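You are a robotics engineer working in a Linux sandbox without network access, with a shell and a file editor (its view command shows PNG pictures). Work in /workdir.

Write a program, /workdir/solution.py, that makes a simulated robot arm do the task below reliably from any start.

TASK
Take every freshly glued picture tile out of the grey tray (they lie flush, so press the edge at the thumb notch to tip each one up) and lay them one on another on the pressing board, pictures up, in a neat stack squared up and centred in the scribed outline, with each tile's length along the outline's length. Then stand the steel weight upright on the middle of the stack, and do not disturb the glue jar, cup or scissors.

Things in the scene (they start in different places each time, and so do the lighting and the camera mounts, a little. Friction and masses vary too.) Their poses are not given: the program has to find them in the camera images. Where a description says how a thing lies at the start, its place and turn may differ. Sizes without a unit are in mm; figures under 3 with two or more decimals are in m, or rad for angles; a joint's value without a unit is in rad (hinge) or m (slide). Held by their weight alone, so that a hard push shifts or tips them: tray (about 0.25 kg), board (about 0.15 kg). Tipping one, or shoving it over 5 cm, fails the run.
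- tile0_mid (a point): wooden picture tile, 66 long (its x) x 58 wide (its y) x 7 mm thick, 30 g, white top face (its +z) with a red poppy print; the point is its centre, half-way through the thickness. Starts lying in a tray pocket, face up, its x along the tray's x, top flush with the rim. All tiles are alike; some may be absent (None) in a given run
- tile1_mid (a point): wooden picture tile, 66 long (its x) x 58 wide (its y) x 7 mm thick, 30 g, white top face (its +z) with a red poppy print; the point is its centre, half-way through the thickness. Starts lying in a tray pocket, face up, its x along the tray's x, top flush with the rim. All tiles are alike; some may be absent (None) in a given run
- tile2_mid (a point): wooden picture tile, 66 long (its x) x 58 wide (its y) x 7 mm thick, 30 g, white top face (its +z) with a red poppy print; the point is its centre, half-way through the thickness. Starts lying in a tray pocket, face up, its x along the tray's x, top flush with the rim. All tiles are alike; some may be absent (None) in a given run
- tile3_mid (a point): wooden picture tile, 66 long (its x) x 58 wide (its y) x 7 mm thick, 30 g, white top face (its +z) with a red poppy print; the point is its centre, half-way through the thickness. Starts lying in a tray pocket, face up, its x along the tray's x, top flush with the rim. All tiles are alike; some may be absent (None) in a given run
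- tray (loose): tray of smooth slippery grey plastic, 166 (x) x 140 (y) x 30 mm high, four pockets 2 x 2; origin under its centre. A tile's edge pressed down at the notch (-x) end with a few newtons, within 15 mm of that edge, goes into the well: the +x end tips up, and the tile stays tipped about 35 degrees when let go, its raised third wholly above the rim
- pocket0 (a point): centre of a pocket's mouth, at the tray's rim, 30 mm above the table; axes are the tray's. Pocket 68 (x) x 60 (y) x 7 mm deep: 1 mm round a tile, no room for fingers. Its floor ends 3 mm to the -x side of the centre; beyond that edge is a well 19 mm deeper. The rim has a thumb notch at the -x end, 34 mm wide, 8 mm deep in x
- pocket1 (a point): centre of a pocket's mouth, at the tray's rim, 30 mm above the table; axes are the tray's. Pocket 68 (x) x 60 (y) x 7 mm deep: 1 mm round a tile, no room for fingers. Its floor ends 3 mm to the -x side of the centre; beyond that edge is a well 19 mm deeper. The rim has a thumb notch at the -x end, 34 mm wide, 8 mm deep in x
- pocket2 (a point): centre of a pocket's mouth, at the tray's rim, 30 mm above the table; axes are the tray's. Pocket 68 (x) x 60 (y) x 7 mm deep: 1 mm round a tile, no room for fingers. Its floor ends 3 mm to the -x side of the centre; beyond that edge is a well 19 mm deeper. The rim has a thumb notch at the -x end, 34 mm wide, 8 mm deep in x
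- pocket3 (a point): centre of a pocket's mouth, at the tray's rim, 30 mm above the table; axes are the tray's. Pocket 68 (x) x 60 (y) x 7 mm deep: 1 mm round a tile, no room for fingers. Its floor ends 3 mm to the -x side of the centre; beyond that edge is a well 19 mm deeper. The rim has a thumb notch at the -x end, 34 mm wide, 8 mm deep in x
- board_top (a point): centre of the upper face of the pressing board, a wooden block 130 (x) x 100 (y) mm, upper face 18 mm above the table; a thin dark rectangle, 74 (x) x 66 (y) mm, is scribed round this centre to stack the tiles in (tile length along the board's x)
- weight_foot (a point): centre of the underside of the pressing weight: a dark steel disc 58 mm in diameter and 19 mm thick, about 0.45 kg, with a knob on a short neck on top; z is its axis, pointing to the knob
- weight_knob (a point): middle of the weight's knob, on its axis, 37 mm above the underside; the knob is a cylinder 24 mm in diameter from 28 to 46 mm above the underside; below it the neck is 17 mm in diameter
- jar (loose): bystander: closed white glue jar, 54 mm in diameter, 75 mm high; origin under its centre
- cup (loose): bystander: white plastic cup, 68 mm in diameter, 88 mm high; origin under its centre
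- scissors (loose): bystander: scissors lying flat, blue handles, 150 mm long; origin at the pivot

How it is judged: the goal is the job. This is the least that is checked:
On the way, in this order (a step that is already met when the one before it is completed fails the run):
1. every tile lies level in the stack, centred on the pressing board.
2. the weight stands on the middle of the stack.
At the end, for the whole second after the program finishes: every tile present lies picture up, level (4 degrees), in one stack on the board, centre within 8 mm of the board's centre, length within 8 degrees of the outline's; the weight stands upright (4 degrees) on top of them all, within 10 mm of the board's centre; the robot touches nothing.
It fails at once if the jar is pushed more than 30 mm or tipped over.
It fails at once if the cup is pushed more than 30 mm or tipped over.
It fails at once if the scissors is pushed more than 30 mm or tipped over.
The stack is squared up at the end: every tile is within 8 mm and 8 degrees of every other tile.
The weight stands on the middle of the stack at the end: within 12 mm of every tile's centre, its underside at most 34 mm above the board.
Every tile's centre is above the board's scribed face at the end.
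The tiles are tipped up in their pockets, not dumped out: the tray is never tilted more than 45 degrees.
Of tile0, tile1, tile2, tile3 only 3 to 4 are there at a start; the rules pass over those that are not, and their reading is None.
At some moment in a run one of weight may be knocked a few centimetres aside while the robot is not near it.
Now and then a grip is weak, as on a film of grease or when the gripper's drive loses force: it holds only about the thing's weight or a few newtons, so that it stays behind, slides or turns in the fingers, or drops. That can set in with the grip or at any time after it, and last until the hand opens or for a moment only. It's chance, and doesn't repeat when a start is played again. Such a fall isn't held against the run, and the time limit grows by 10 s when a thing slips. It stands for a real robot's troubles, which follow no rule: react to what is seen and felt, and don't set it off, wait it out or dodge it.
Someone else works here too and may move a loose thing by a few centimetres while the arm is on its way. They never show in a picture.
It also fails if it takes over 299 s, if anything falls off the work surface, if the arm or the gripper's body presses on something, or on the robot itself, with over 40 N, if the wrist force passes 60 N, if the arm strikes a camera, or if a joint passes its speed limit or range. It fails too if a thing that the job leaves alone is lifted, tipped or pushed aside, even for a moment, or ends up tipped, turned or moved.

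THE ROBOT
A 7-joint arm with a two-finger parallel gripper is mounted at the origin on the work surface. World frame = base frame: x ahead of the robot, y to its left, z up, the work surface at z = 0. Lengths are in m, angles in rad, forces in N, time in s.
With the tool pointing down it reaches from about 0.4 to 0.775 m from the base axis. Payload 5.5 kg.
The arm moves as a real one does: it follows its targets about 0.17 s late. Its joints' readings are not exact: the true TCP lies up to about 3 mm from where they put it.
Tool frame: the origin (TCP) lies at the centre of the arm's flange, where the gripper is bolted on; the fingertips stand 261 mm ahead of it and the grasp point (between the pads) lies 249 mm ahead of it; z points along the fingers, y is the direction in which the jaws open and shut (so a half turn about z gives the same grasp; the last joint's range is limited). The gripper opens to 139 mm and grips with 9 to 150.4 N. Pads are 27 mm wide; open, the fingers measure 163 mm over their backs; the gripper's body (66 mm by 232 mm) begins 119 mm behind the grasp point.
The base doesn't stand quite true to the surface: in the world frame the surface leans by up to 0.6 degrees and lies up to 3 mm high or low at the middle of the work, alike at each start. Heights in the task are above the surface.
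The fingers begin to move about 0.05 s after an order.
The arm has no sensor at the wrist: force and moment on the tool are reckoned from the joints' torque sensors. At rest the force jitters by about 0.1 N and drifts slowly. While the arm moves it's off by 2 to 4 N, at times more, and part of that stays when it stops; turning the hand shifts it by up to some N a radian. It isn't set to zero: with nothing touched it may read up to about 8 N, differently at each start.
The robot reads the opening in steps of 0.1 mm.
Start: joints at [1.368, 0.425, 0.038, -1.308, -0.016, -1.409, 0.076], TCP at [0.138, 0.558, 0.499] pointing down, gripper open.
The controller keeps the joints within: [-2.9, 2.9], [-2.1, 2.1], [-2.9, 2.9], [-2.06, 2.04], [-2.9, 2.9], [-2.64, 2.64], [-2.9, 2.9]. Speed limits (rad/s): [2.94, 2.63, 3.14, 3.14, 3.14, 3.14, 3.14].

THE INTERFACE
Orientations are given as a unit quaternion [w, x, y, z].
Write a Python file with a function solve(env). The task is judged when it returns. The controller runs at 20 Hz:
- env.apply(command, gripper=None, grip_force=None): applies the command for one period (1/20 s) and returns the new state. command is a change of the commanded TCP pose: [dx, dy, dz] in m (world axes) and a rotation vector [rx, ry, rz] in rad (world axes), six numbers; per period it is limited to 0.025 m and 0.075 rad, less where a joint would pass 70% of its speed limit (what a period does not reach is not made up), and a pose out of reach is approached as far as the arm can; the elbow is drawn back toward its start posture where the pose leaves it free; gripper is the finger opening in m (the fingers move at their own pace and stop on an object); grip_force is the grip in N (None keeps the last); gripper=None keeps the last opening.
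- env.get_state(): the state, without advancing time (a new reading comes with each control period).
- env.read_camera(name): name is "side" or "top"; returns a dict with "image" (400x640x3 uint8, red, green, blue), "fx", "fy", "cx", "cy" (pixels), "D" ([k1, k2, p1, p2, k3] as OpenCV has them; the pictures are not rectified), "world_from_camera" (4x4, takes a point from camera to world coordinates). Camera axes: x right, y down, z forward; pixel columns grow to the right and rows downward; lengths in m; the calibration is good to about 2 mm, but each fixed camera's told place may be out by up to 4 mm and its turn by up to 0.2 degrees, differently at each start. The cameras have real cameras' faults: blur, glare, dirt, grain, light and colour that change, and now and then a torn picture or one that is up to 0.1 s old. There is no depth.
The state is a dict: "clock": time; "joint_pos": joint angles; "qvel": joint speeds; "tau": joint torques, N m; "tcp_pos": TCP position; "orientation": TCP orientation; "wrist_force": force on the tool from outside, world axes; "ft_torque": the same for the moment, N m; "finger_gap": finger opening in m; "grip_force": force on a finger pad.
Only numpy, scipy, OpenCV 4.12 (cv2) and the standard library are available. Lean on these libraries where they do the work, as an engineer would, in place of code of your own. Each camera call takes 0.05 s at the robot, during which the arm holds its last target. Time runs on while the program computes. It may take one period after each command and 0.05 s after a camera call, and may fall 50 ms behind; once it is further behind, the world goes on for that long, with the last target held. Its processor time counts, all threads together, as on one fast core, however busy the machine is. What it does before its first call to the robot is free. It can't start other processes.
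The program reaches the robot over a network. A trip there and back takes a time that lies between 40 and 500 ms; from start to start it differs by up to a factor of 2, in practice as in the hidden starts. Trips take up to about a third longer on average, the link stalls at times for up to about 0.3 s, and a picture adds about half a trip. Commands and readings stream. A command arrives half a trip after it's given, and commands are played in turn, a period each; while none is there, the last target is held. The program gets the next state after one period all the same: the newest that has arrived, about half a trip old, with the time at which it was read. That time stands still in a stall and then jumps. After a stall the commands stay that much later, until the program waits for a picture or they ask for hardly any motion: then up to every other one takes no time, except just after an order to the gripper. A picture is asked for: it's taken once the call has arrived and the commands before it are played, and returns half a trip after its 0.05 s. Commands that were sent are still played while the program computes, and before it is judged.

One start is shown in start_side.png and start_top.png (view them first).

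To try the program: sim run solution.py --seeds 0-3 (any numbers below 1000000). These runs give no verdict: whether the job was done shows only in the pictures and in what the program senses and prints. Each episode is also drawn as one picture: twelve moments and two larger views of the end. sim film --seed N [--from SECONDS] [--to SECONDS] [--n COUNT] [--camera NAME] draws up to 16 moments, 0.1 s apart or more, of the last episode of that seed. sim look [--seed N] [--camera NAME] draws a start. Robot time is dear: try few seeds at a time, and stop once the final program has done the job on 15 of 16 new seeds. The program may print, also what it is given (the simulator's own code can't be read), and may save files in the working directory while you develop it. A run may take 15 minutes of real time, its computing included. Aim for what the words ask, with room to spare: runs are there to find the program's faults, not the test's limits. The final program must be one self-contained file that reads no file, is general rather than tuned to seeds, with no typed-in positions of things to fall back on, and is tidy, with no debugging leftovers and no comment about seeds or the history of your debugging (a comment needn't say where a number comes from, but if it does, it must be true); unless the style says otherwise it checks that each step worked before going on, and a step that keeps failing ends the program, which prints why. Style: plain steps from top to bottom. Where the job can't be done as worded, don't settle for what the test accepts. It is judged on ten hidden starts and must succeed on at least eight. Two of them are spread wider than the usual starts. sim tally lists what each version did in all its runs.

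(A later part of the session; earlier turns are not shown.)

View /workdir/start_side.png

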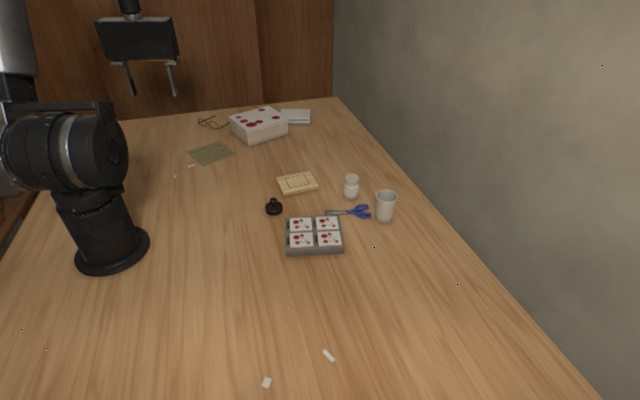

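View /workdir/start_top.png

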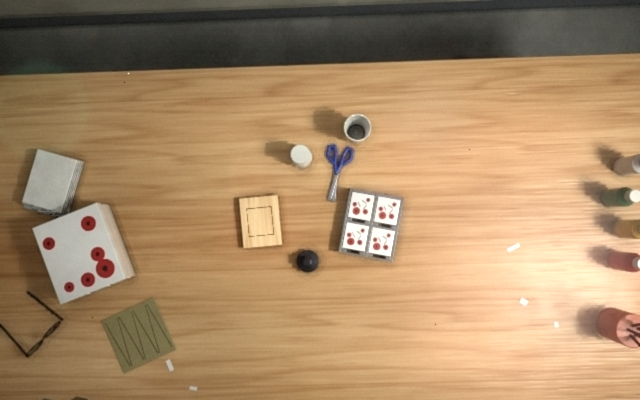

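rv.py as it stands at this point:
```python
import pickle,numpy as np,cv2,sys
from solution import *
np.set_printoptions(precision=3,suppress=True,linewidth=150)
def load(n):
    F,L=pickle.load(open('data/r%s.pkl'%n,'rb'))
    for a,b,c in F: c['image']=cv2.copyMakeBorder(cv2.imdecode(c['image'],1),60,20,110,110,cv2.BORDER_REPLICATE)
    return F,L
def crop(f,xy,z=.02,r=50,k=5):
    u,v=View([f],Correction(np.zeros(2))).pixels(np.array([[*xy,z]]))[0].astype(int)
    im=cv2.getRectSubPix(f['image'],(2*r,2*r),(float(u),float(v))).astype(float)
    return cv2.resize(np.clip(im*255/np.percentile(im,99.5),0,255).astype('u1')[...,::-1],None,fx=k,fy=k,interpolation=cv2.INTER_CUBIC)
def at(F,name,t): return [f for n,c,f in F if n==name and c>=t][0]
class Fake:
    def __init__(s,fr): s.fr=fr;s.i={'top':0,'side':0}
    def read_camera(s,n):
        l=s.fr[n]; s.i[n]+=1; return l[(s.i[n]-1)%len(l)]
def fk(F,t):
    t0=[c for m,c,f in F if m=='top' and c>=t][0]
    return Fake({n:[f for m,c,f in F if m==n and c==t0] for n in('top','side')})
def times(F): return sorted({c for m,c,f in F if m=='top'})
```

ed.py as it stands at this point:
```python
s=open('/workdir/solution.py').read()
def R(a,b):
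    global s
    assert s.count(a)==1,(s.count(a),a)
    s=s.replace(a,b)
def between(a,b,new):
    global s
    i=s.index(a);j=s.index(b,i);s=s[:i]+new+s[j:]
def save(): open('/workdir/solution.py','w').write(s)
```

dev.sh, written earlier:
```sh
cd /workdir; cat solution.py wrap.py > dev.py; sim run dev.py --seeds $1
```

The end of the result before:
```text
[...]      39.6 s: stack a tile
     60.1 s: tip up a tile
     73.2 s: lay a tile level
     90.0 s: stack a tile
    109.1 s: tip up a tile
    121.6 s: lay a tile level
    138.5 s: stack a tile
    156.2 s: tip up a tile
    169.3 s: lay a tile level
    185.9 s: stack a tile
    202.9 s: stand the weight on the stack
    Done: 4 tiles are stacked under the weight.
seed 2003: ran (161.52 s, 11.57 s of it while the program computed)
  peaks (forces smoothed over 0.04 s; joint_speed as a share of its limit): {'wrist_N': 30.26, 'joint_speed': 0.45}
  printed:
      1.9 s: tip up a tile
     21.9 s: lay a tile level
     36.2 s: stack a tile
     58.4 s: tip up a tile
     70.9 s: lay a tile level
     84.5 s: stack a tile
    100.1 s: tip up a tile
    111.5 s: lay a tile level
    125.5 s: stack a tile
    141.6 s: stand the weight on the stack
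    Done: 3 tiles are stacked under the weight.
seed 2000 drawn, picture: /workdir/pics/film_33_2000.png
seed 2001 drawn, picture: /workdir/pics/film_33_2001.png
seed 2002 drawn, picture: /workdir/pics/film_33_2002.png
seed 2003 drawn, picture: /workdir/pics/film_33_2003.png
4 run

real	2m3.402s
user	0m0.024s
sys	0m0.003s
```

```bash
cd /workdir; for b in 2004-2007 2008-2011; do sim run solution.py --seeds $b > out_$b.txt; grep -v ' s: ' out_$b.txt | grep -v printed; grep -h '^seed.*stopped' out_$b.txt; done
```

View /workdir/pics/film_33_2002.png

```text
seed 2004: ran (218.26 s, 15.82 s of it while the program computed)
  peaks (forces smoothed over 0.04 s; joint_speed as a share of its limit): {'wrist_N': 31.45, 'joint_speed': 0.46}; upsets: ['board was moved 35 mm at 42.1 s', 'weight knocked at 45.7 s']
             it slipped out of the fingers
    Done: 4 tiles are stacked under the weight.
seed 2005: ran (215.89 s, 14.13 s of it while the program computed)
  peaks (forces smoothed over 0.04 s; joint_speed as a share of its limit): {'wrist_N': 24.57, 'joint_speed': 0.58}; upsets: ['board was moved 27 mm at 33.1 s', 'weight knocked at 37.4 s']
    Done: 4 tiles are stacked under the weight.
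seed 2006: ran (213.19 s, 14.38 s of it while the program computed)
  peaks (forces smoothed over 0.04 s; joint_speed as a share of its limit): {'wrist_N': 42.95, 'joint_speed': 0.57}; upsets: ['board was moved 24 mm at 5.5 s', 'weight knocked at 22.6 s']
    Done: 4 tiles are stacked under the weight.
seed 2007: ran (166.02 s, 12.24 s of it while the program computed)
  peaks (forces smoothed over 0.04 s; joint_speed as a share of its limit): {'wrist_N': 31.99, 'joint_speed': 0.39}; upsets: ['board was moved 34 mm at 32.8 s', 'weight knocked at 35.7 s']
             the stack is not felt
    Done: 3 tiles are stacked under the weight.
seed 2004 drawn, picture: /workdir/pics/film_37_2004.png
seed 2005 drawn, picture: /workdir/pics/film_37_2005.png
seed 2006 drawn, picture: /workdir/pics/film_37_2006.png
seed 2007 drawn, picture: /workdir/pics/film_37_2007.png
4 run
seed 2008: ran (216.47 s, 14.77 s of it while the program computed)
  peaks (forces smoothed over 0.04 s; joint_speed as a share of its limit): {'wrist_N': 32.51, 'joint_speed': 0.4}; upsets: ['weight knocked at 40.1 s']
    Done: 4 tiles are stacked under the weight.
seed 2009: ran (220.86 s, 14.8 s of it while the program computed)
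  peaks (forces smoothed over 0.04 s; joint_speed as a share of its limit): {'wrist_N': 37.07, 'joint_speed': 0.41}; upsets: ['board was moved 31 mm at 37.5 s', 'weight knocked at 37.7 s']
             the stack is not felt
    Done: 4 tiles are stacked under the weight.
seed 2010: ran (225.19 s, 14.66 s of it while the program computed)
  peaks (forces smoothed over 0.04 s; joint_speed as a share of its limit): {'wrist_N': 33.4, 'joint_speed': 0.4}; upsets: ['weight knocked at 23.3 s']
    Done: 4 tiles are stacked under the weight.
seed 2011: ran (241.01 s, 14.87 s of it while the program computed)
  peaks (forces smoothed over 0.04 s; joint_speed as a share of its limit): {'wrist_N': 30.96, 'joint_speed': 0.46}; upsets: ['weight knocked at 34.7 s', 'board was moved 30 mm at 54.7 s']
    Done: 4 tiles are stacked under the weight.
seed 2008 drawn, picture: /workdir/pics/film_41_2008.png
seed 2009 drawn, picture: /workdir/pics/film_41_2009.png
seed 2010 drawn, picture: /workdir/pics/film_41_2010.png
seed 2011 drawn, picture: /workdir/pics/film_41_2011.png
4 run
```

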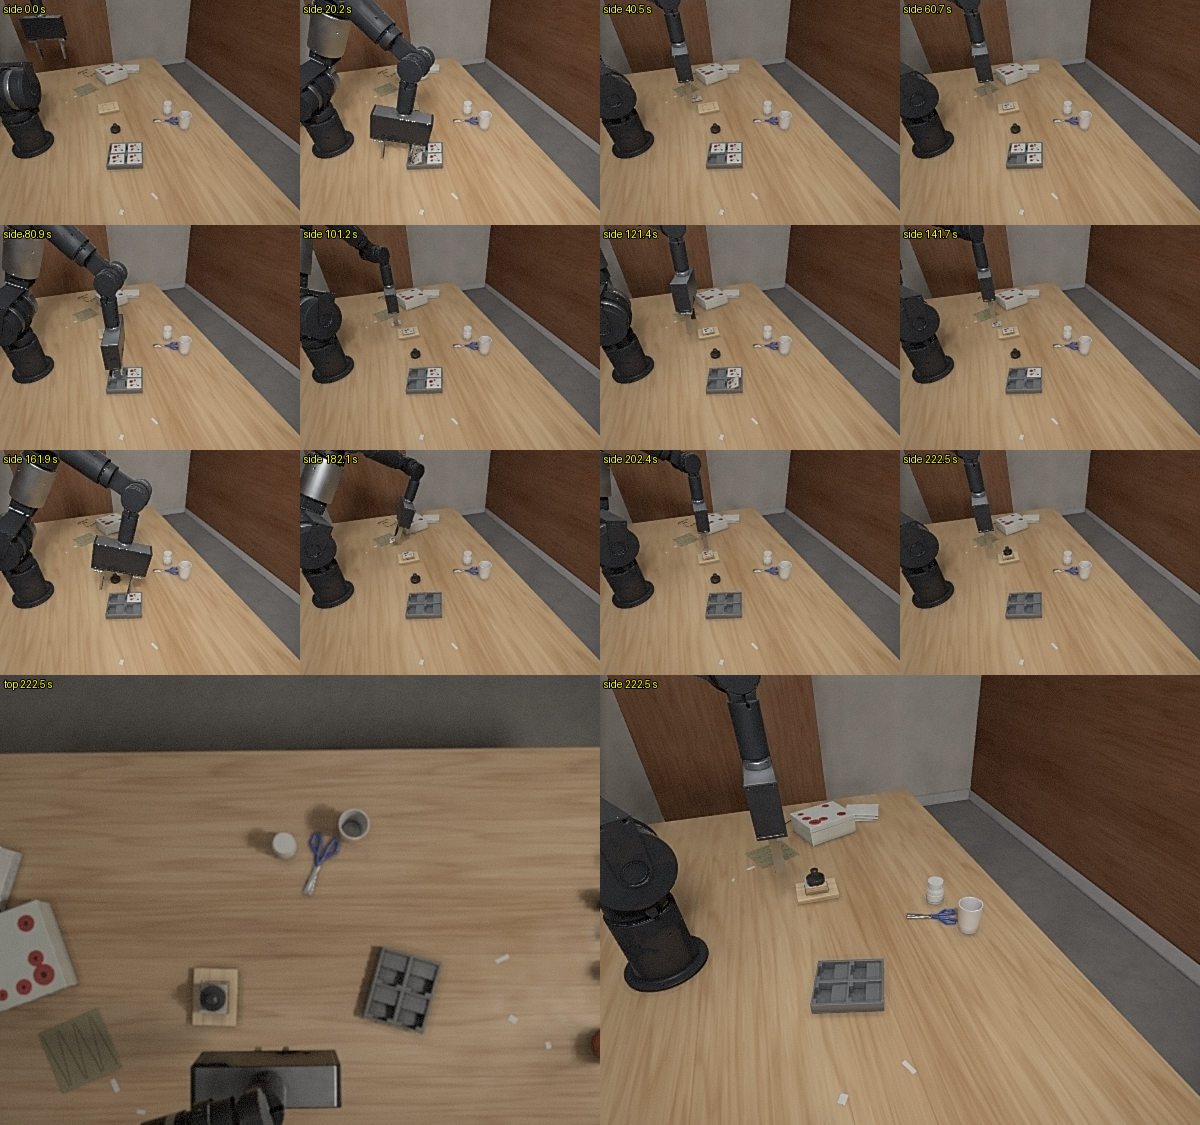

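```bash
cd /workdir; sim run solution.py --seeds 2012-2015 > out_c.txt; grep -v ' s: ' out_c.txt | grep -v printed; grep '^seed.*stopped' out_c.txt; grep -B3 -A2 'not felt' out_20*.txt | cut -d- -f3-; sim tally | tail -4; python3 - <<'E'
import cv2,numpy as np,glob
o=[]
for s in range(2000,2016):
    im=cv2.imread(glob.glob('pics/film_*_%d.png'%s)[0]);t=im[675:,:600][120:400,110:500].copy()
    cv2.putText(t,str(s),(4,16),0,.5,(0,255,255));o.append(t)
cv2.imwrite('m.png',cv2.resize(np.vstack([np.hstack(o[i:i+4]) for i in range(0,16,4)]),None,fx=1.25,fy=1.25,interpolation=cv2.INTER_CUBIC))
E
```

View /workdir/m.png

```text
seed 2012: ran (220.62 s, 15.31 s of it while the program computed)
  peaks (forces smoothed over 0.04 s; joint_speed as a share of its limit): {'wrist_N': 36.32, 'joint_speed': 0.41}; upsets: ['weight knocked at 51.7 s']
             the hand has bumped into something
    Done: 4 tiles are stacked under the weight.
  peaks (forces smoothed over 0.04 s; joint_speed as a share of its limit): {'wrist_N': 71.71, 'joint_speed': 0.47}; upsets: ['weight knocked at 27.5 s', 'board was moved 24 mm at 35.2 s']
seed 2014: ran (171.66 s, 12.01 s of it while the program computed)
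  peaks (forces smoothed over 0.04 s; joint_speed as a share of its limit): {'wrist_N': 37.2, 'joint_speed': 0.37}; upsets: ['weight knocked at 11.2 s', 'board was moved 28 mm at 50.9 s']
    Done: 3 tiles are stacked under the weight.
seed 2015: ran (169.54 s, 11.78 s of it while the program computed)
  peaks (forces smoothed over 0.04 s; joint_speed as a share of its limit): {'wrist_N': 22.62, 'joint_speed': 0.4}; upsets: ['board was moved 31 mm at 32.9 s']
    Done: 3 tiles are stacked under the weight.
seed 2012 drawn, picture: /workdir/pics/film_45_2012.png
seed 2013 drawn, picture: /workdir/pics/film_45_2013.png
seed 2014 drawn, picture: /workdir/pics/film_45_2014.png
seed 2015 drawn, picture: /workdir/pics/film_45_2015.png
4 run
seed 2013: stopped at 217.37 s: the force at the wrist passed 60 N (217.37 s, 14.75 s of it while the program computed)
    102.5 s: tip up a tile
    113.3 s: lay a tile level
    128.5 s: stack a tile

    146.6 s: stand the weight on the stack
    Done: 3 tiles are stacked under the weight.

     61.0 s: tip up a tile
     72.8 s: lay a tile level
     88.5 s: stack a tile

    108.5 s: tip up a tile
    120.2 s: lay a tile level
version 11, dev.py: 4 runs, on seeds 101,109,113,146; peak wrist force 43 N, highest fall 42 mm, largest shift of a thing to be left alone 8 mm
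version 12, dev.py: 3 runs, on seeds 110,119,126; peak wrist force 68 N, highest fall 12 mm, largest shift of a thing to be left alone 4 mm
version 13, dev.py: 3 runs, on seeds 110,138-139; peak wrist force 36 N, highest fall 23 mm, largest shift of a thing to be left alone 6 mm
version 14, solution.py as it stands: 16 runs, on seeds 2000-2015; peak wrist force 72 N, highest fall 10 mm, largest shift of a thing to be left alone 7 mm
```

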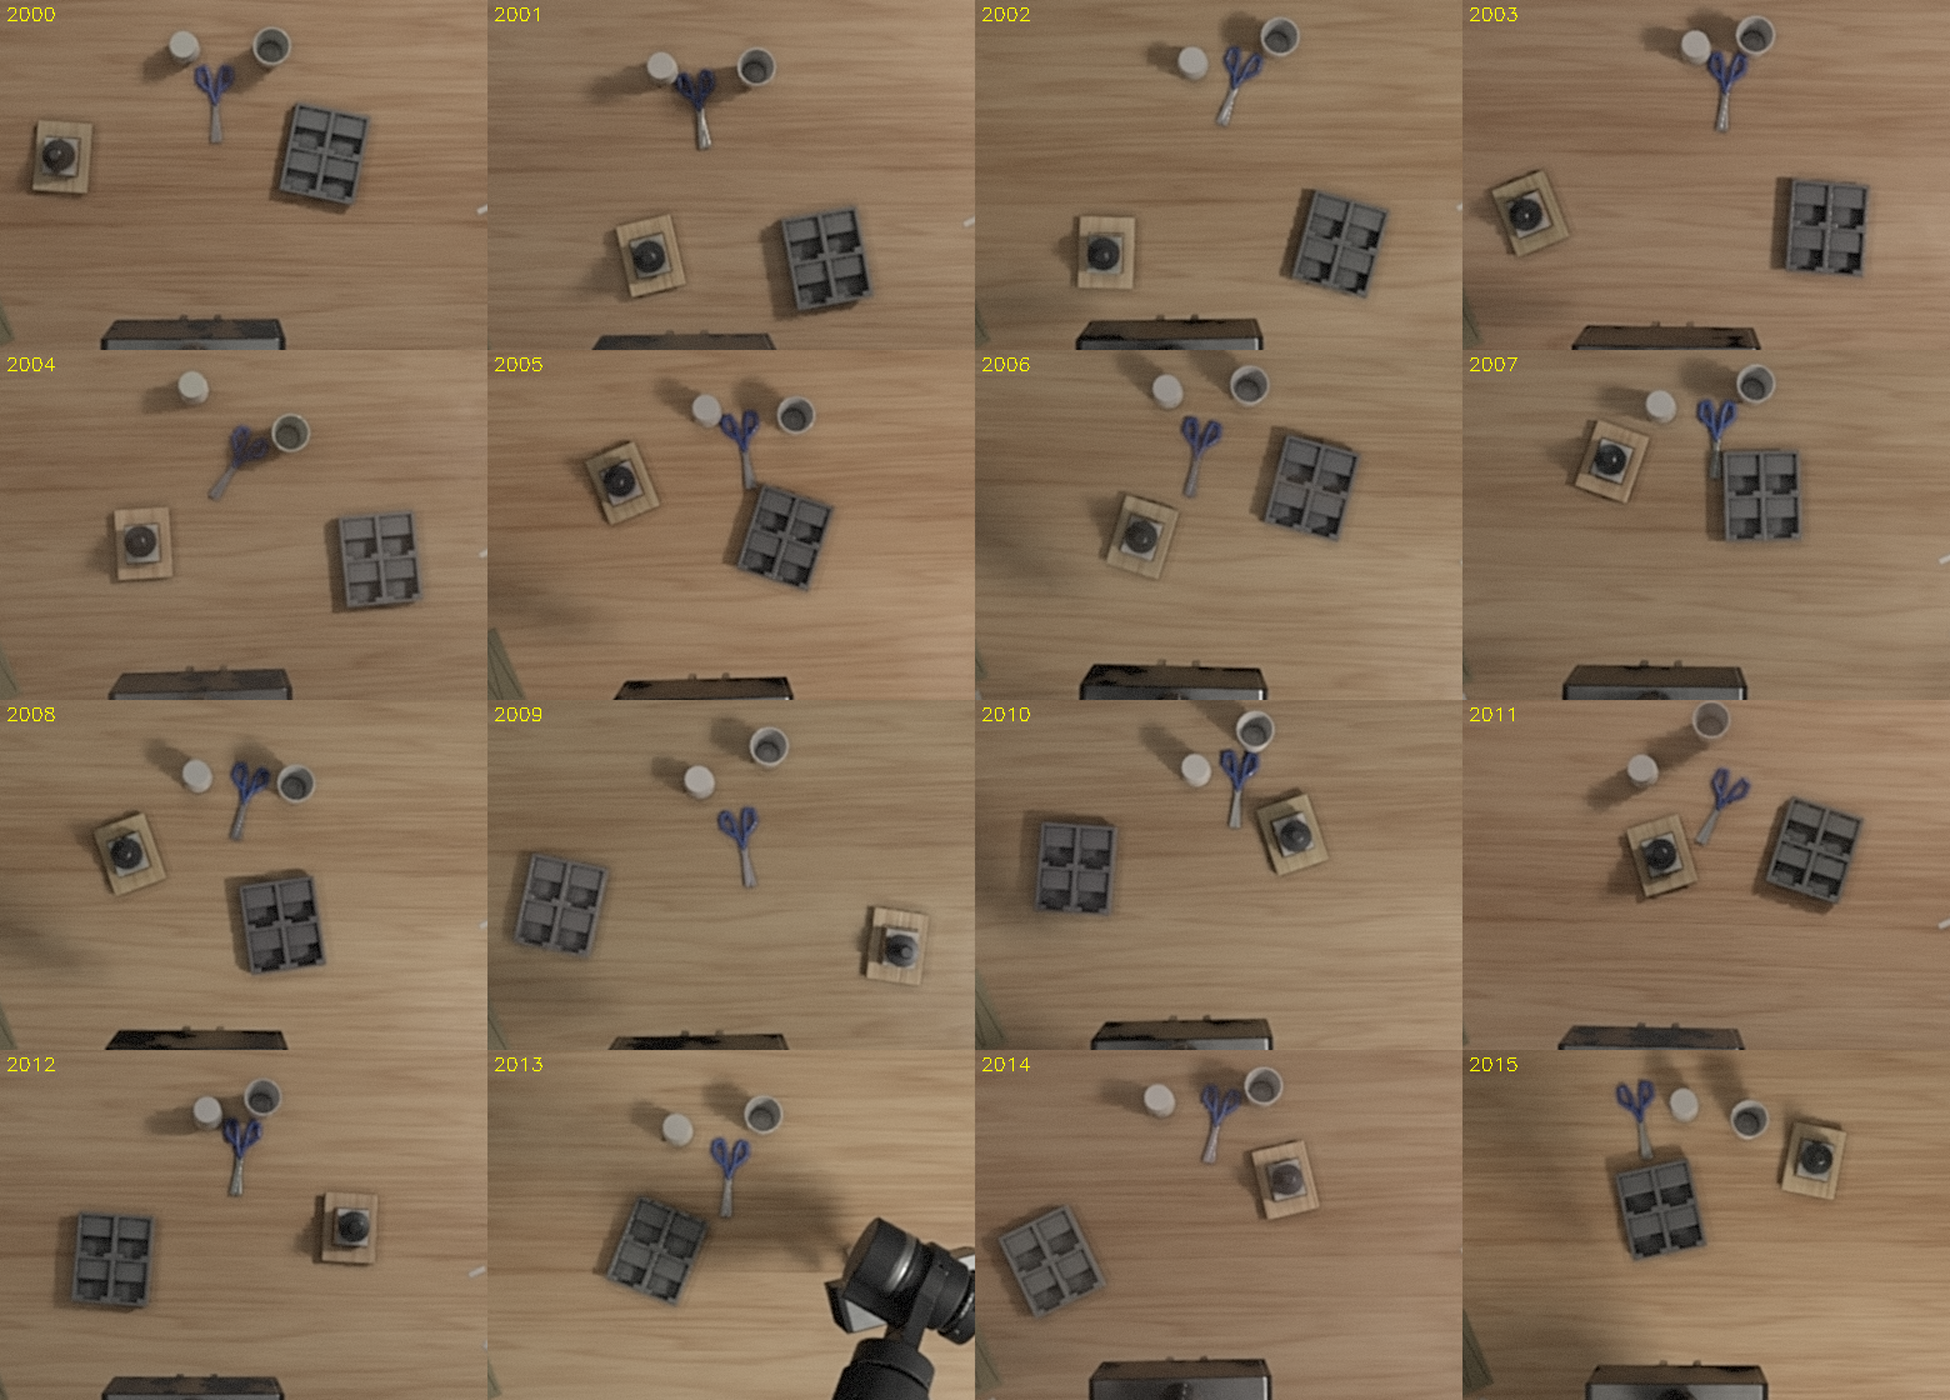

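```bash
cd /workdir; sim tally; grep -A18 '^seed 2013: st' out_c.txt | tail -5;  grep -B2 -A2 bumped out_c.txt; sim film --seed 2013 --from 210 --to 217.4 --n 16 --camera side
```

```text
versions 1-2: 4 runs
version 3, ex2.py: 1 runs, on seeds 1; peak wrist force 0 N, highest fall 0 mm, largest shift of a thing to be left alone 0 mm
version 4, ex2.py: 1 runs, on seeds 1; peak wrist force 56 N, highest fall 0 mm, largest shift of a thing to be left alone 0 mm
version 5, grab.py: 2 runs, on seeds 133,148; peak wrist force 0 N, highest fall 0 mm, largest shift of a thing to be left alone 0 mm
version 6, dev.py: 1 runs, on seeds 0; peak wrist force 14 N, highest fall 1 mm, largest shift of a thing to be left alone 0 mm
version 7, dev.py: 1 runs, on seeds 0; peak wrist force 32 N, highest fall 6 mm, largest shift of a thing to be left alone 15 mm
version 8, dev.py: 2 runs, on seeds 0-1; peak wrist force 30 N, highest fall 7 mm, largest shift of a thing to be left alone 14 mm
version 9, dev.py: 3 runs, on seeds 105,116,133; peak wrist force 61 N, highest fall 9 mm, largest shift of a thing to be left alone 5 mm
version 10, dev.py: 4 runs, on seeds 116,125,136,150; peak wrist force 32 N, highest fall 5 mm, largest shift of a thing to be left alone 7 mm
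version 11, dev.py: 4 runs, on seeds 101,109,113,146; peak wrist force 43 N, highest fall 42 mm, largest shift of a thing to be left alone 8 mm
version 12, dev.py: 3 runs, on seeds 110,119,126; peak wrist force 68 N, highest fall 12 mm, largest shift of a thing to be left alone 4 mm
version 13, dev.py: 3 runs, on seeds 110,138-139; peak wrist force 36 N, highest fall 23 mm, largest shift of a thing to be left alone 6 mm
version 14, solution.py as it stands: 16 runs, on seeds 2000-2015; peak wrist force 72 N, highest fall 10 mm, largest shift of a thing to be left alone 7 mm
    176.6 s: stack a tile
    195.8 s: stand the weight on the stack
    212.2 s: take the weight off the board
seed 2014: ran (171.66 s, 12.01 s of it while the program computed)
  peaks (forces smoothed over 0.04 s; joint_speed as a share of its limit): {'wrist_N': 37.2, 'joint_speed': 0.37}; upsets: ['weight knocked at 11.2 s', 'board was moved 28 mm at 50.9 s']
    183.3 s: stack a tile
    202.4 s: stand the weight on the stack
             the hand has bumped into something
    Done: 4 tiles are stacked under the weight.
seed 2013: stopped at 217.37 s: the force at the wrist passed 60 N (217.37 s, 14.75 s of it while the program computed)
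picture: /workdir/pics/part_0_2013.png
```

View /workdir/pics/part_0_2013.png

```bash
cd /workdir; sed -i 's/^_w(Job,.look.,_look)/_w(Job,"look",_look)/' wrap.py; sh dev.sh 2012-2013 > o.txt; grep -A7 -e 'stand the weight' -e '^seed' -e 'weight off' o.txt | cut -c1-230
```

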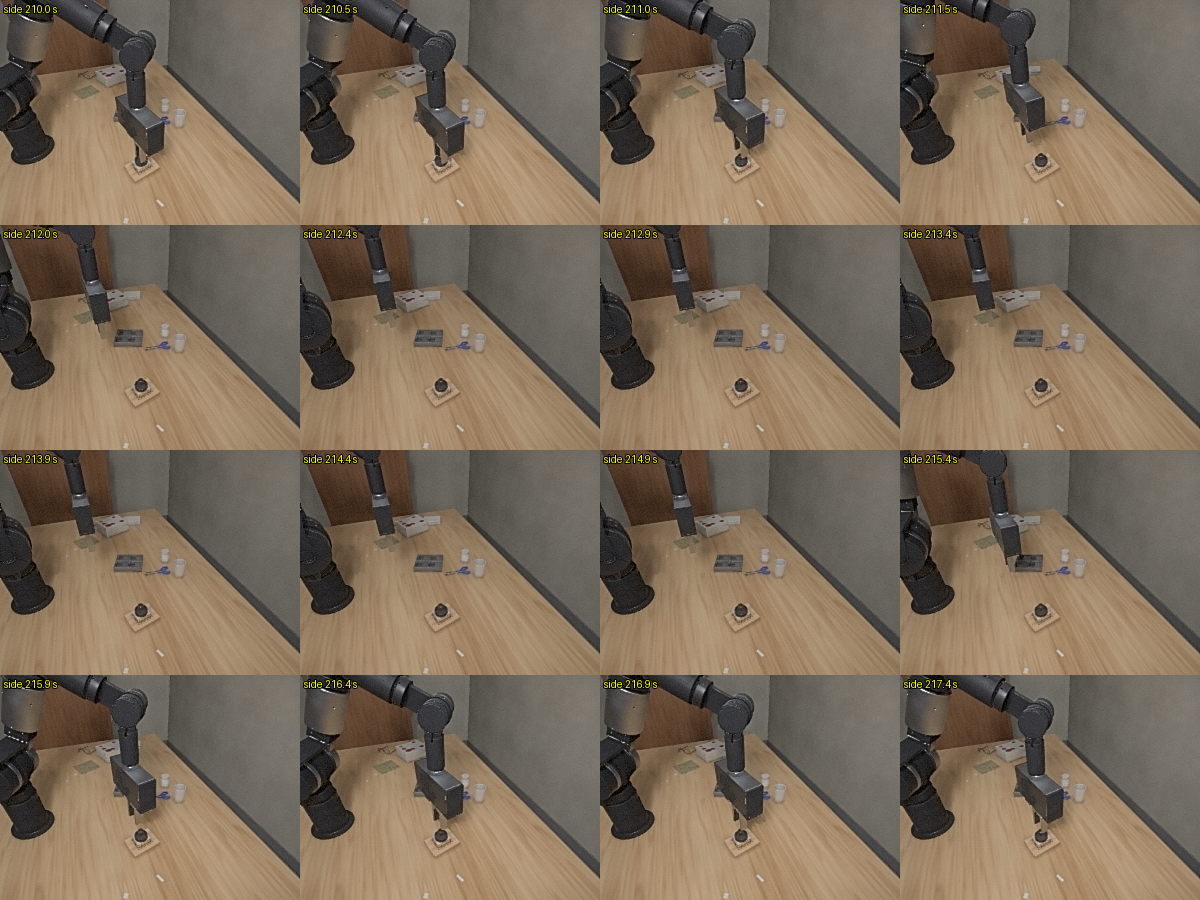

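```text
seed 2012: ran (233.13 s, 16.74 s of it while the program computed)
  peaks (forces smoothed over 0.04 s; joint_speed as a share of its limit): {'wrist_N': 34.3, 'joint_speed': 0.41}; upsets: ['weight knocked at 51.2 s']
  printed:
       # p p p p [] n0/4 T(522 212 -5 1.00 1.00) B(579.6 -238.6 -3.1 1.00) W(443 29 0) off [0.0, 0.0] [0.0, 0.0]
      1.9 s: tip up a tile
          feel 39.0->25.9 (low 19.0) 5.5s [0, 0, -1, -1, -1, -1, 0, 7, 11, 15, 19, 24, 22, -1]
          feel 45.0->31.6 (low 28.5) 4.1s [0, 0, 2, 6, 9, 12, 14, 18, 20, 18, 13, 8, 4, 1]
       # a(477 182 29 y-5 p-37 r0) p p p [] n0/4 T(521 212 -5 0.99 0.99) B(579.7 -238.5 -3.1 0.99) W(443 29 0) off [0.0, 0.0] [0.0, 0.0]
--
    212.4 s: stand the weight on the stack
          feel 26.5->None (low 22.0) 2.2s 
          feel 74.7->70.0 (low 53.3) 3.1s [-5, -5, -5, -2, 1, 4, 8, 11, 13, 15, 16, 13, 3, -3]
       #  [] n4/4 T(519 206 -3 0.98 0.92) B(579.7 -238.7 -2.9 0.94) W(579 -238 46) off [0.3, 6.1] [0.5, 8.1]
    Done: 4 tiles are stacked under the weight.
    {'park': 30, 'move': 63, 'settle': 14, 'feel_down': 73, 'grip': 5, 'release': 5} frames 83
    /workdir/data/r55154.pkl
seed 2013: stopped at 225.96 s: the force at the wrist passed 60 N (225.96 s, 15.64 s of it while the program computed)
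  peaks (forces smoothed over 0.04 s; joint_speed as a share of its limit): {'wrist_N': 73.21, 'joint_speed': 0.48}; upsets: ['weight knocked at 27.5 s', 'board was moved 24 mm at 35.2 s']
  printed:
       # p p p p [] n0/4 T(531 116 -22 1.00 1.00) B(502.2 -315.1 14.5 1.00) W(459 3 0) off [0.0, 0.0] [0.0, 0.0]
      1.9 s: tip up a tile
          feel 39.0->26.6 (low 19.0) 7.3s [1, 4, 8, 12, 15, 19, 22, 27, 28, 27, 28, 30, 14, 2]
          feel 45.8->34.4 (low 29.3) 3.7s [1, 1, 4, 7, 11, 14, 18, 20, 24, 21, 14, 8, 4, 1]
       # a(480 101 29 y-22 p-37 r0) p p p [] n0/4 T(531 116 -22 0.99 0.99) B(502.2 -315.1 14.5 1.00) W(459 3 0) off [0.0, 0.0] [0.0, 0.0]
--
    205.3 s: stand the weight on the stack
          feel 26.3->None (low 22.7) 1.9s 
          feel 75.5->70.8 (low 54.1) 2.4s [-2, -3, -3, -3, -2, -2, -2, 5, 7, 9, 12, 15, 9, -3]
       #  [] n4/4 T(526 112 -21 0.99 0.94) B(481.4 -302.4 14.5 0.95) W(484 -280 18) off [-0.5, 2.3] [0.1, 5.4]
    220.8 s: take the weight off the board
    {'park': 29, 'move': 61, 'settle': 15, 'feel_down': 71, 'grip': 4, 'release': 5} frames 84
    /workdir/data/r57556.pkl
seed 2012 drawn, picture: /workdir/pics/film_47_2012.png
seed 2013 drawn, picture: /workdir/pics/film_47_2013.png
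2 run
```

```bash
cd /workdir; cat > tw2.py <<'E'
from rv import *
for n in (57556,55154):
  F,L=load(n)
  sc=Scene(fk(F,0));sc.survey();W=[]
  for t in times(F)[1:]: sc.env=fk(F,t);sc.look();W.append((np.array(sc.weight[:3])*1e3).round().astype(int).tolist())
  print(W,sc.board.xy,sc.weight_in_place())
  for f in sc.weight_candidates(): print('  ',np.array(f[:3]),[round(float(v.match(weight_pattern(v,f),f)),2) for v in sc.views])
for f in sorted(__import__('glob').glob('data/[gd]*.pkl')):
    sc=Scene(Fake(pickle.load(open(f,'rb'))));sc.survey();print(f,sc.count,np.array(sc.weight[:3]))
E
python3 tw2.py | head -12; python3 - <<'E'
from ed import *
R('''                    foot = view.at_height(guess, z)
                    if z == 0 or self.board.distance(foot.xy, BOARD) < 0.01:
''','''                    foot = view.at_height(guess, z)
                    if any(z == self.height_near(foot.xy, margin, weight=False) for margin in (-0.01, 0.01)):
''')
R('''"""Either camera may spot the weight, standing on the table, the board or the stack."""''','''"""Places where either camera sees the weight and table, board or stack is there to bear it."""''')
R('''        foot = max(self.weight_candidates(), key=lambda foot: sum(matches(foot)))
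        clear = [view for view, match in zip(self.views, matches(foot)) if match > 0.7]
''','''        foot = max(self.weight_candidates(), key=lambda foot: sum(matches(foot)), default=None)
        clear = foot and [view for view, match in zip(self.views, matches(foot)) if match > 0.7]
''')
save()
E
echo ---; python3 tw2.py; python3 - <<'E'
from rv import *
F,L=load(57556);t=times(F)[-1]
cv2.imwrite('z.png',np.hstack([crop(at(F,c,t),(.481,-.302),.04,35,7) for c in('top','side')]))
E
```

View /workdir/z.png

```text
[[459, 3, 0], [410, -35, 0], [410, -35, 0], [410, -35, 0], [410, -35, 0], [410, -35, 0], [410, -35, 0], [410, -35, 0], [410, -35, 0], [410, -35, 0], [410, -35, 0], [410, -35, 0], [410, -35, 0], [484, -280, 18]] [ 0.481 -0.302] False
   [ 0.78  -0.086  0.   ] [0.82, -0.11]
   [ 0.487 -0.294  0.   ] [0.72, 0.21]
   [ 0.491 -0.283  0.046] [0.75, 0.38]
   [ 0.489 -0.29   0.018] [0.73, 0.62]
   [ 0.488 -0.265  0.   ] [0.25, 0.97]
   [ 0.479 -0.303  0.046] [0.45, 0.95]
   [ 0.484 -0.28   0.018] [0.54, 0.97]
   [ 0.706 -0.032  0.   ] [0.44, 0.73]
[[443, 29, 0], [443, 29, 0], [480, 16, 0], [480, 16, 0], [480, 16, 0], [480, 16, 0], [480, 16, 0], [480, 16, 0], [480, 16, 0], [480, 16, 0], [480, 16, 0], [480, 16, 0], [480, 16, 0], [579, -238, 46]] [ 0.58  -0.239] True
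   [ 0.579 -0.245  0.   ] [0.73, -0.11]
   [ 0.577 -0.235  0.046] [0.71, 0.84]
---
[[459, 3, 0], [410, -35, 0], [410, -35, 0], [410, -35, 0], [410, -35, 0], [410, -35, 0], [410, -35, 0], [410, -35, 0], [410, -35, 0], [410, -35, 0], [410, -35, 0], [410, -35, 0], [410, -35, 0], [479, -303, 46]] [ 0.481 -0.302] True
   [ 0.78  -0.086  0.   ] [0.82, -0.11]
   [ 0.491 -0.283  0.046] [0.75, 0.38]
   [ 0.479 -0.303  0.046] [0.45, 0.95]
   [ 0.706 -0.032  0.   ] [0.44, 0.73]
[[443, 29, 0], [443, 29, 0], [480, 16, 0], [480, 16, 0], [480, 16, 0], [480, 16, 0], [480, 16, 0], [480, 16, 0], [480, 16, 0], [480, 16, 0], [480, 16, 0], [480, 16, 0], [480, 16, 0], [579, -238, 46]] [ 0.58  -0.239] True
   [ 0.577 -0.235  0.046] [0.71, 0.84]
   [0.78  0.079 0.   ] [0.67, 0.4]
   [ 0.594 -0.195  0.   ] [0.09, 0.91]
   [ 0.579 -0.238  0.046] [0.69, 0.88]
   [ 0.588 -0.211  0.018] [0.2, 0.91]
   [ 0.783 -0.006  0.   ] [0.48, 0.72]
data/d55963.pkl 4 [ 0.486 -0.079  0.   ]
data/d56551.pkl 4 [0.526 0.035 0.   ]
data/g000.pkl 3 [0.57  0.097 0.   ]
data/g001.pkl 4 [0.459 0.143 0.   ]
data/g004.pkl 3 [ 0.486 -0.014  0.   ]
```

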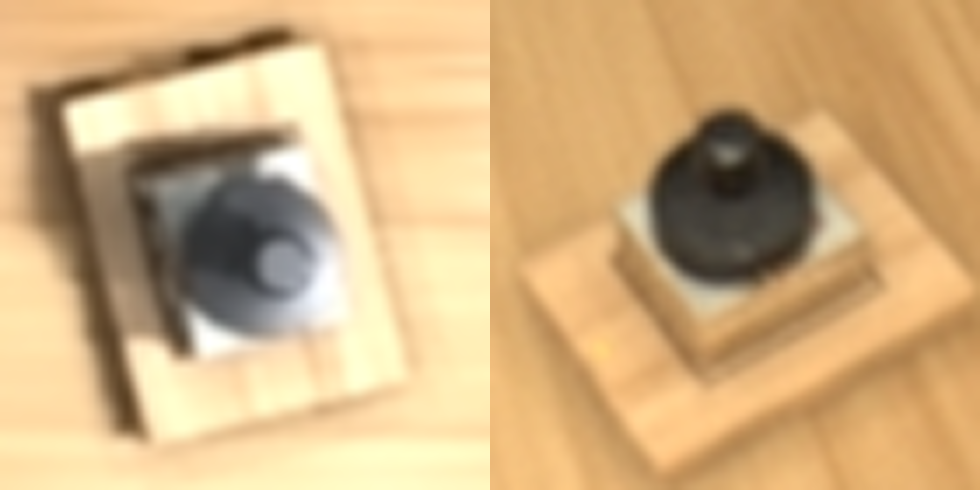

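```bash
cd /workdir; python3 - <<'E'
from ed import *
R("for margin in (-0.01, 0.01)):","for margin in (0, 0.01)):")
R('''        foot = max(self.weight_candidates(), key=lambda foot: sum(matches(foot)), default=None)
''','''        def merit(foot):
            return sum(matches(foot)) + 0.4 * (stack_covered and foot.z == self.stack_top)

        stack_covered = self.stacked > 0 and all(self.board.distance(tile.pose.xy, BOARD) > 0
                                                 for tile in self.tiles)
        foot = max(self.weight_candidates(), key=merit, default=None)
''')
save()
E
python3 tw2.py | grep -v '^  '; python3 - <<'E'
from rv import *
E
for b in 2013,3000,3001,3002 3003-3006; do sim run solution.py --seeds $b > o_$b.txt; grep -v '^ *[0-9.]* s: ' o_$b.txt | grep -v -e printed -e drawn; done
```

```text
[[459, 3, 0], [410, -35, 0], [410, -35, 0], [410, -35, 0], [410, -35, 0], [410, -35, 0], [410, -35, 0], [410, -35, 0], [410, -35, 0], [410, -35, 0], [410, -35, 0], [410, -35, 0], [410, -35, 0], [479, -303, 46]] [ 0.481 -0.302] True
[[443, 29, 0], [443, 29, 0], [480, 16, 0], [480, 16, 0], [480, 16, 0], [480, 16, 0], [480, 16, 0], [480, 16, 0], [480, 16, 0], [480, 16, 0], [480, 16, 0], [480, 16, 0], [480, 16, 0], [579, -238, 46]] [ 0.58  -0.239] True
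data/d55963.pkl 4 [ 0.486 -0.079  0.   ]
data/d56551.pkl 4 [0.526 0.035 0.   ]
data/g000.pkl 3 [0.57  0.097 0.   ]
data/g001.pkl 4 [0.459 0.143 0.   ]
data/g004.pkl 3 [ 0.486 -0.014  0.   ]
seed 2013: ran (220.56 s, 15.67 s of it while the program computed)
  peaks (forces smoothed over 0.04 s; joint_speed as a share of its limit): {'wrist_N': 32.05, 'joint_speed': 0.47}; upsets: ['weight knocked at 27.5 s', 'board was moved 24 mm at 45.1 s']
             it slipped out of the fingers
    Done: 4 tiles are stacked under the weight.
seed 3000: ran (200.18 s, 14.67 s of it while the program computed)
  peaks (forces smoothed over 0.04 s; joint_speed as a share of its limit): {'wrist_N': 31.1, 'joint_speed': 0.47}; upsets: ['board was moved 17 mm at 31.4 s']
             the stack is not felt
    Done: 4 tiles are stacked under the weight.
seed 3001: ran (154.18 s, 11.97 s of it while the program computed)
  peaks (forces smoothed over 0.04 s; joint_speed as a share of its limit): {'wrist_N': 29.2, 'joint_speed': 0.43}; upsets: ['weight knocked at 40.9 s']
    Done: 3 tiles are stacked under the weight.
seed 3002: ran (135.41 s, 15.67 s of it while the program computed)
  peaks (forces smoothed over 0.04 s; joint_speed as a share of its limit): {'wrist_N': 24.36, 'joint_speed': 0.4}; upsets: ['weight knocked at 30.8 s']
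             the hand has bumped into something
             it has been moved
             it has been moved
             it has been moved
             it has been moved
             it has been moved
             it has been moved
             it has been moved
             it has been moved
    Stopped: could not lay a tile level in 6 tries.
4 run
seed 3003: ran (189.77 s, 16.42 s of it while the program computed)
  peaks (forces smoothed over 0.04 s; joint_speed as a share of its limit): {'wrist_N': 36.51, 'joint_speed': 0.44}; upsets: ['weight knocked at 10.0 s']
             the hand has bumped into something
             the hand has bumped into something
             the hand has bumped into something
             the hand has bumped into something
             the hand has bumped into something
             the hand has bumped into something
    Stopped: could not tip up a tile in 6 tries.
seed 3004: ran (194.96 s, 14.96 s of it while the program computed)
  peaks (forces smoothed over 0.04 s; joint_speed as a share of its limit): {'wrist_N': 29.09, 'joint_speed': 0.44}; upsets: ['weight knocked at 8.5 s']
    Done: 4 tiles are stacked under the weight.
seed 3005: ran (211.86 s, 15.48 s of it while the program computed)
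  peaks (forces smoothed over 0.04 s; joint_speed as a share of its limit): {'wrist_N': 33.39, 'joint_speed': 0.44}; upsets: ['weight knocked at 27.6 s', 'board was moved 35 mm at 33.4 s']
    Done: 4 tiles are stacked under the weight.
seed 3006: ran (231.14 s, 16.01 s of it while the program computed)
  peaks (forces smoothed over 0.04 s; joint_speed as a share of its limit): {'wrist_N': 32.54, 'joint_speed': 0.39}; upsets: ['weight knocked at 20.2 s', 'board was moved 27 mm at 35.2 s']
             it slipped out of the fingers
    Done: 4 tiles are stacked under the weight.
4 run
```

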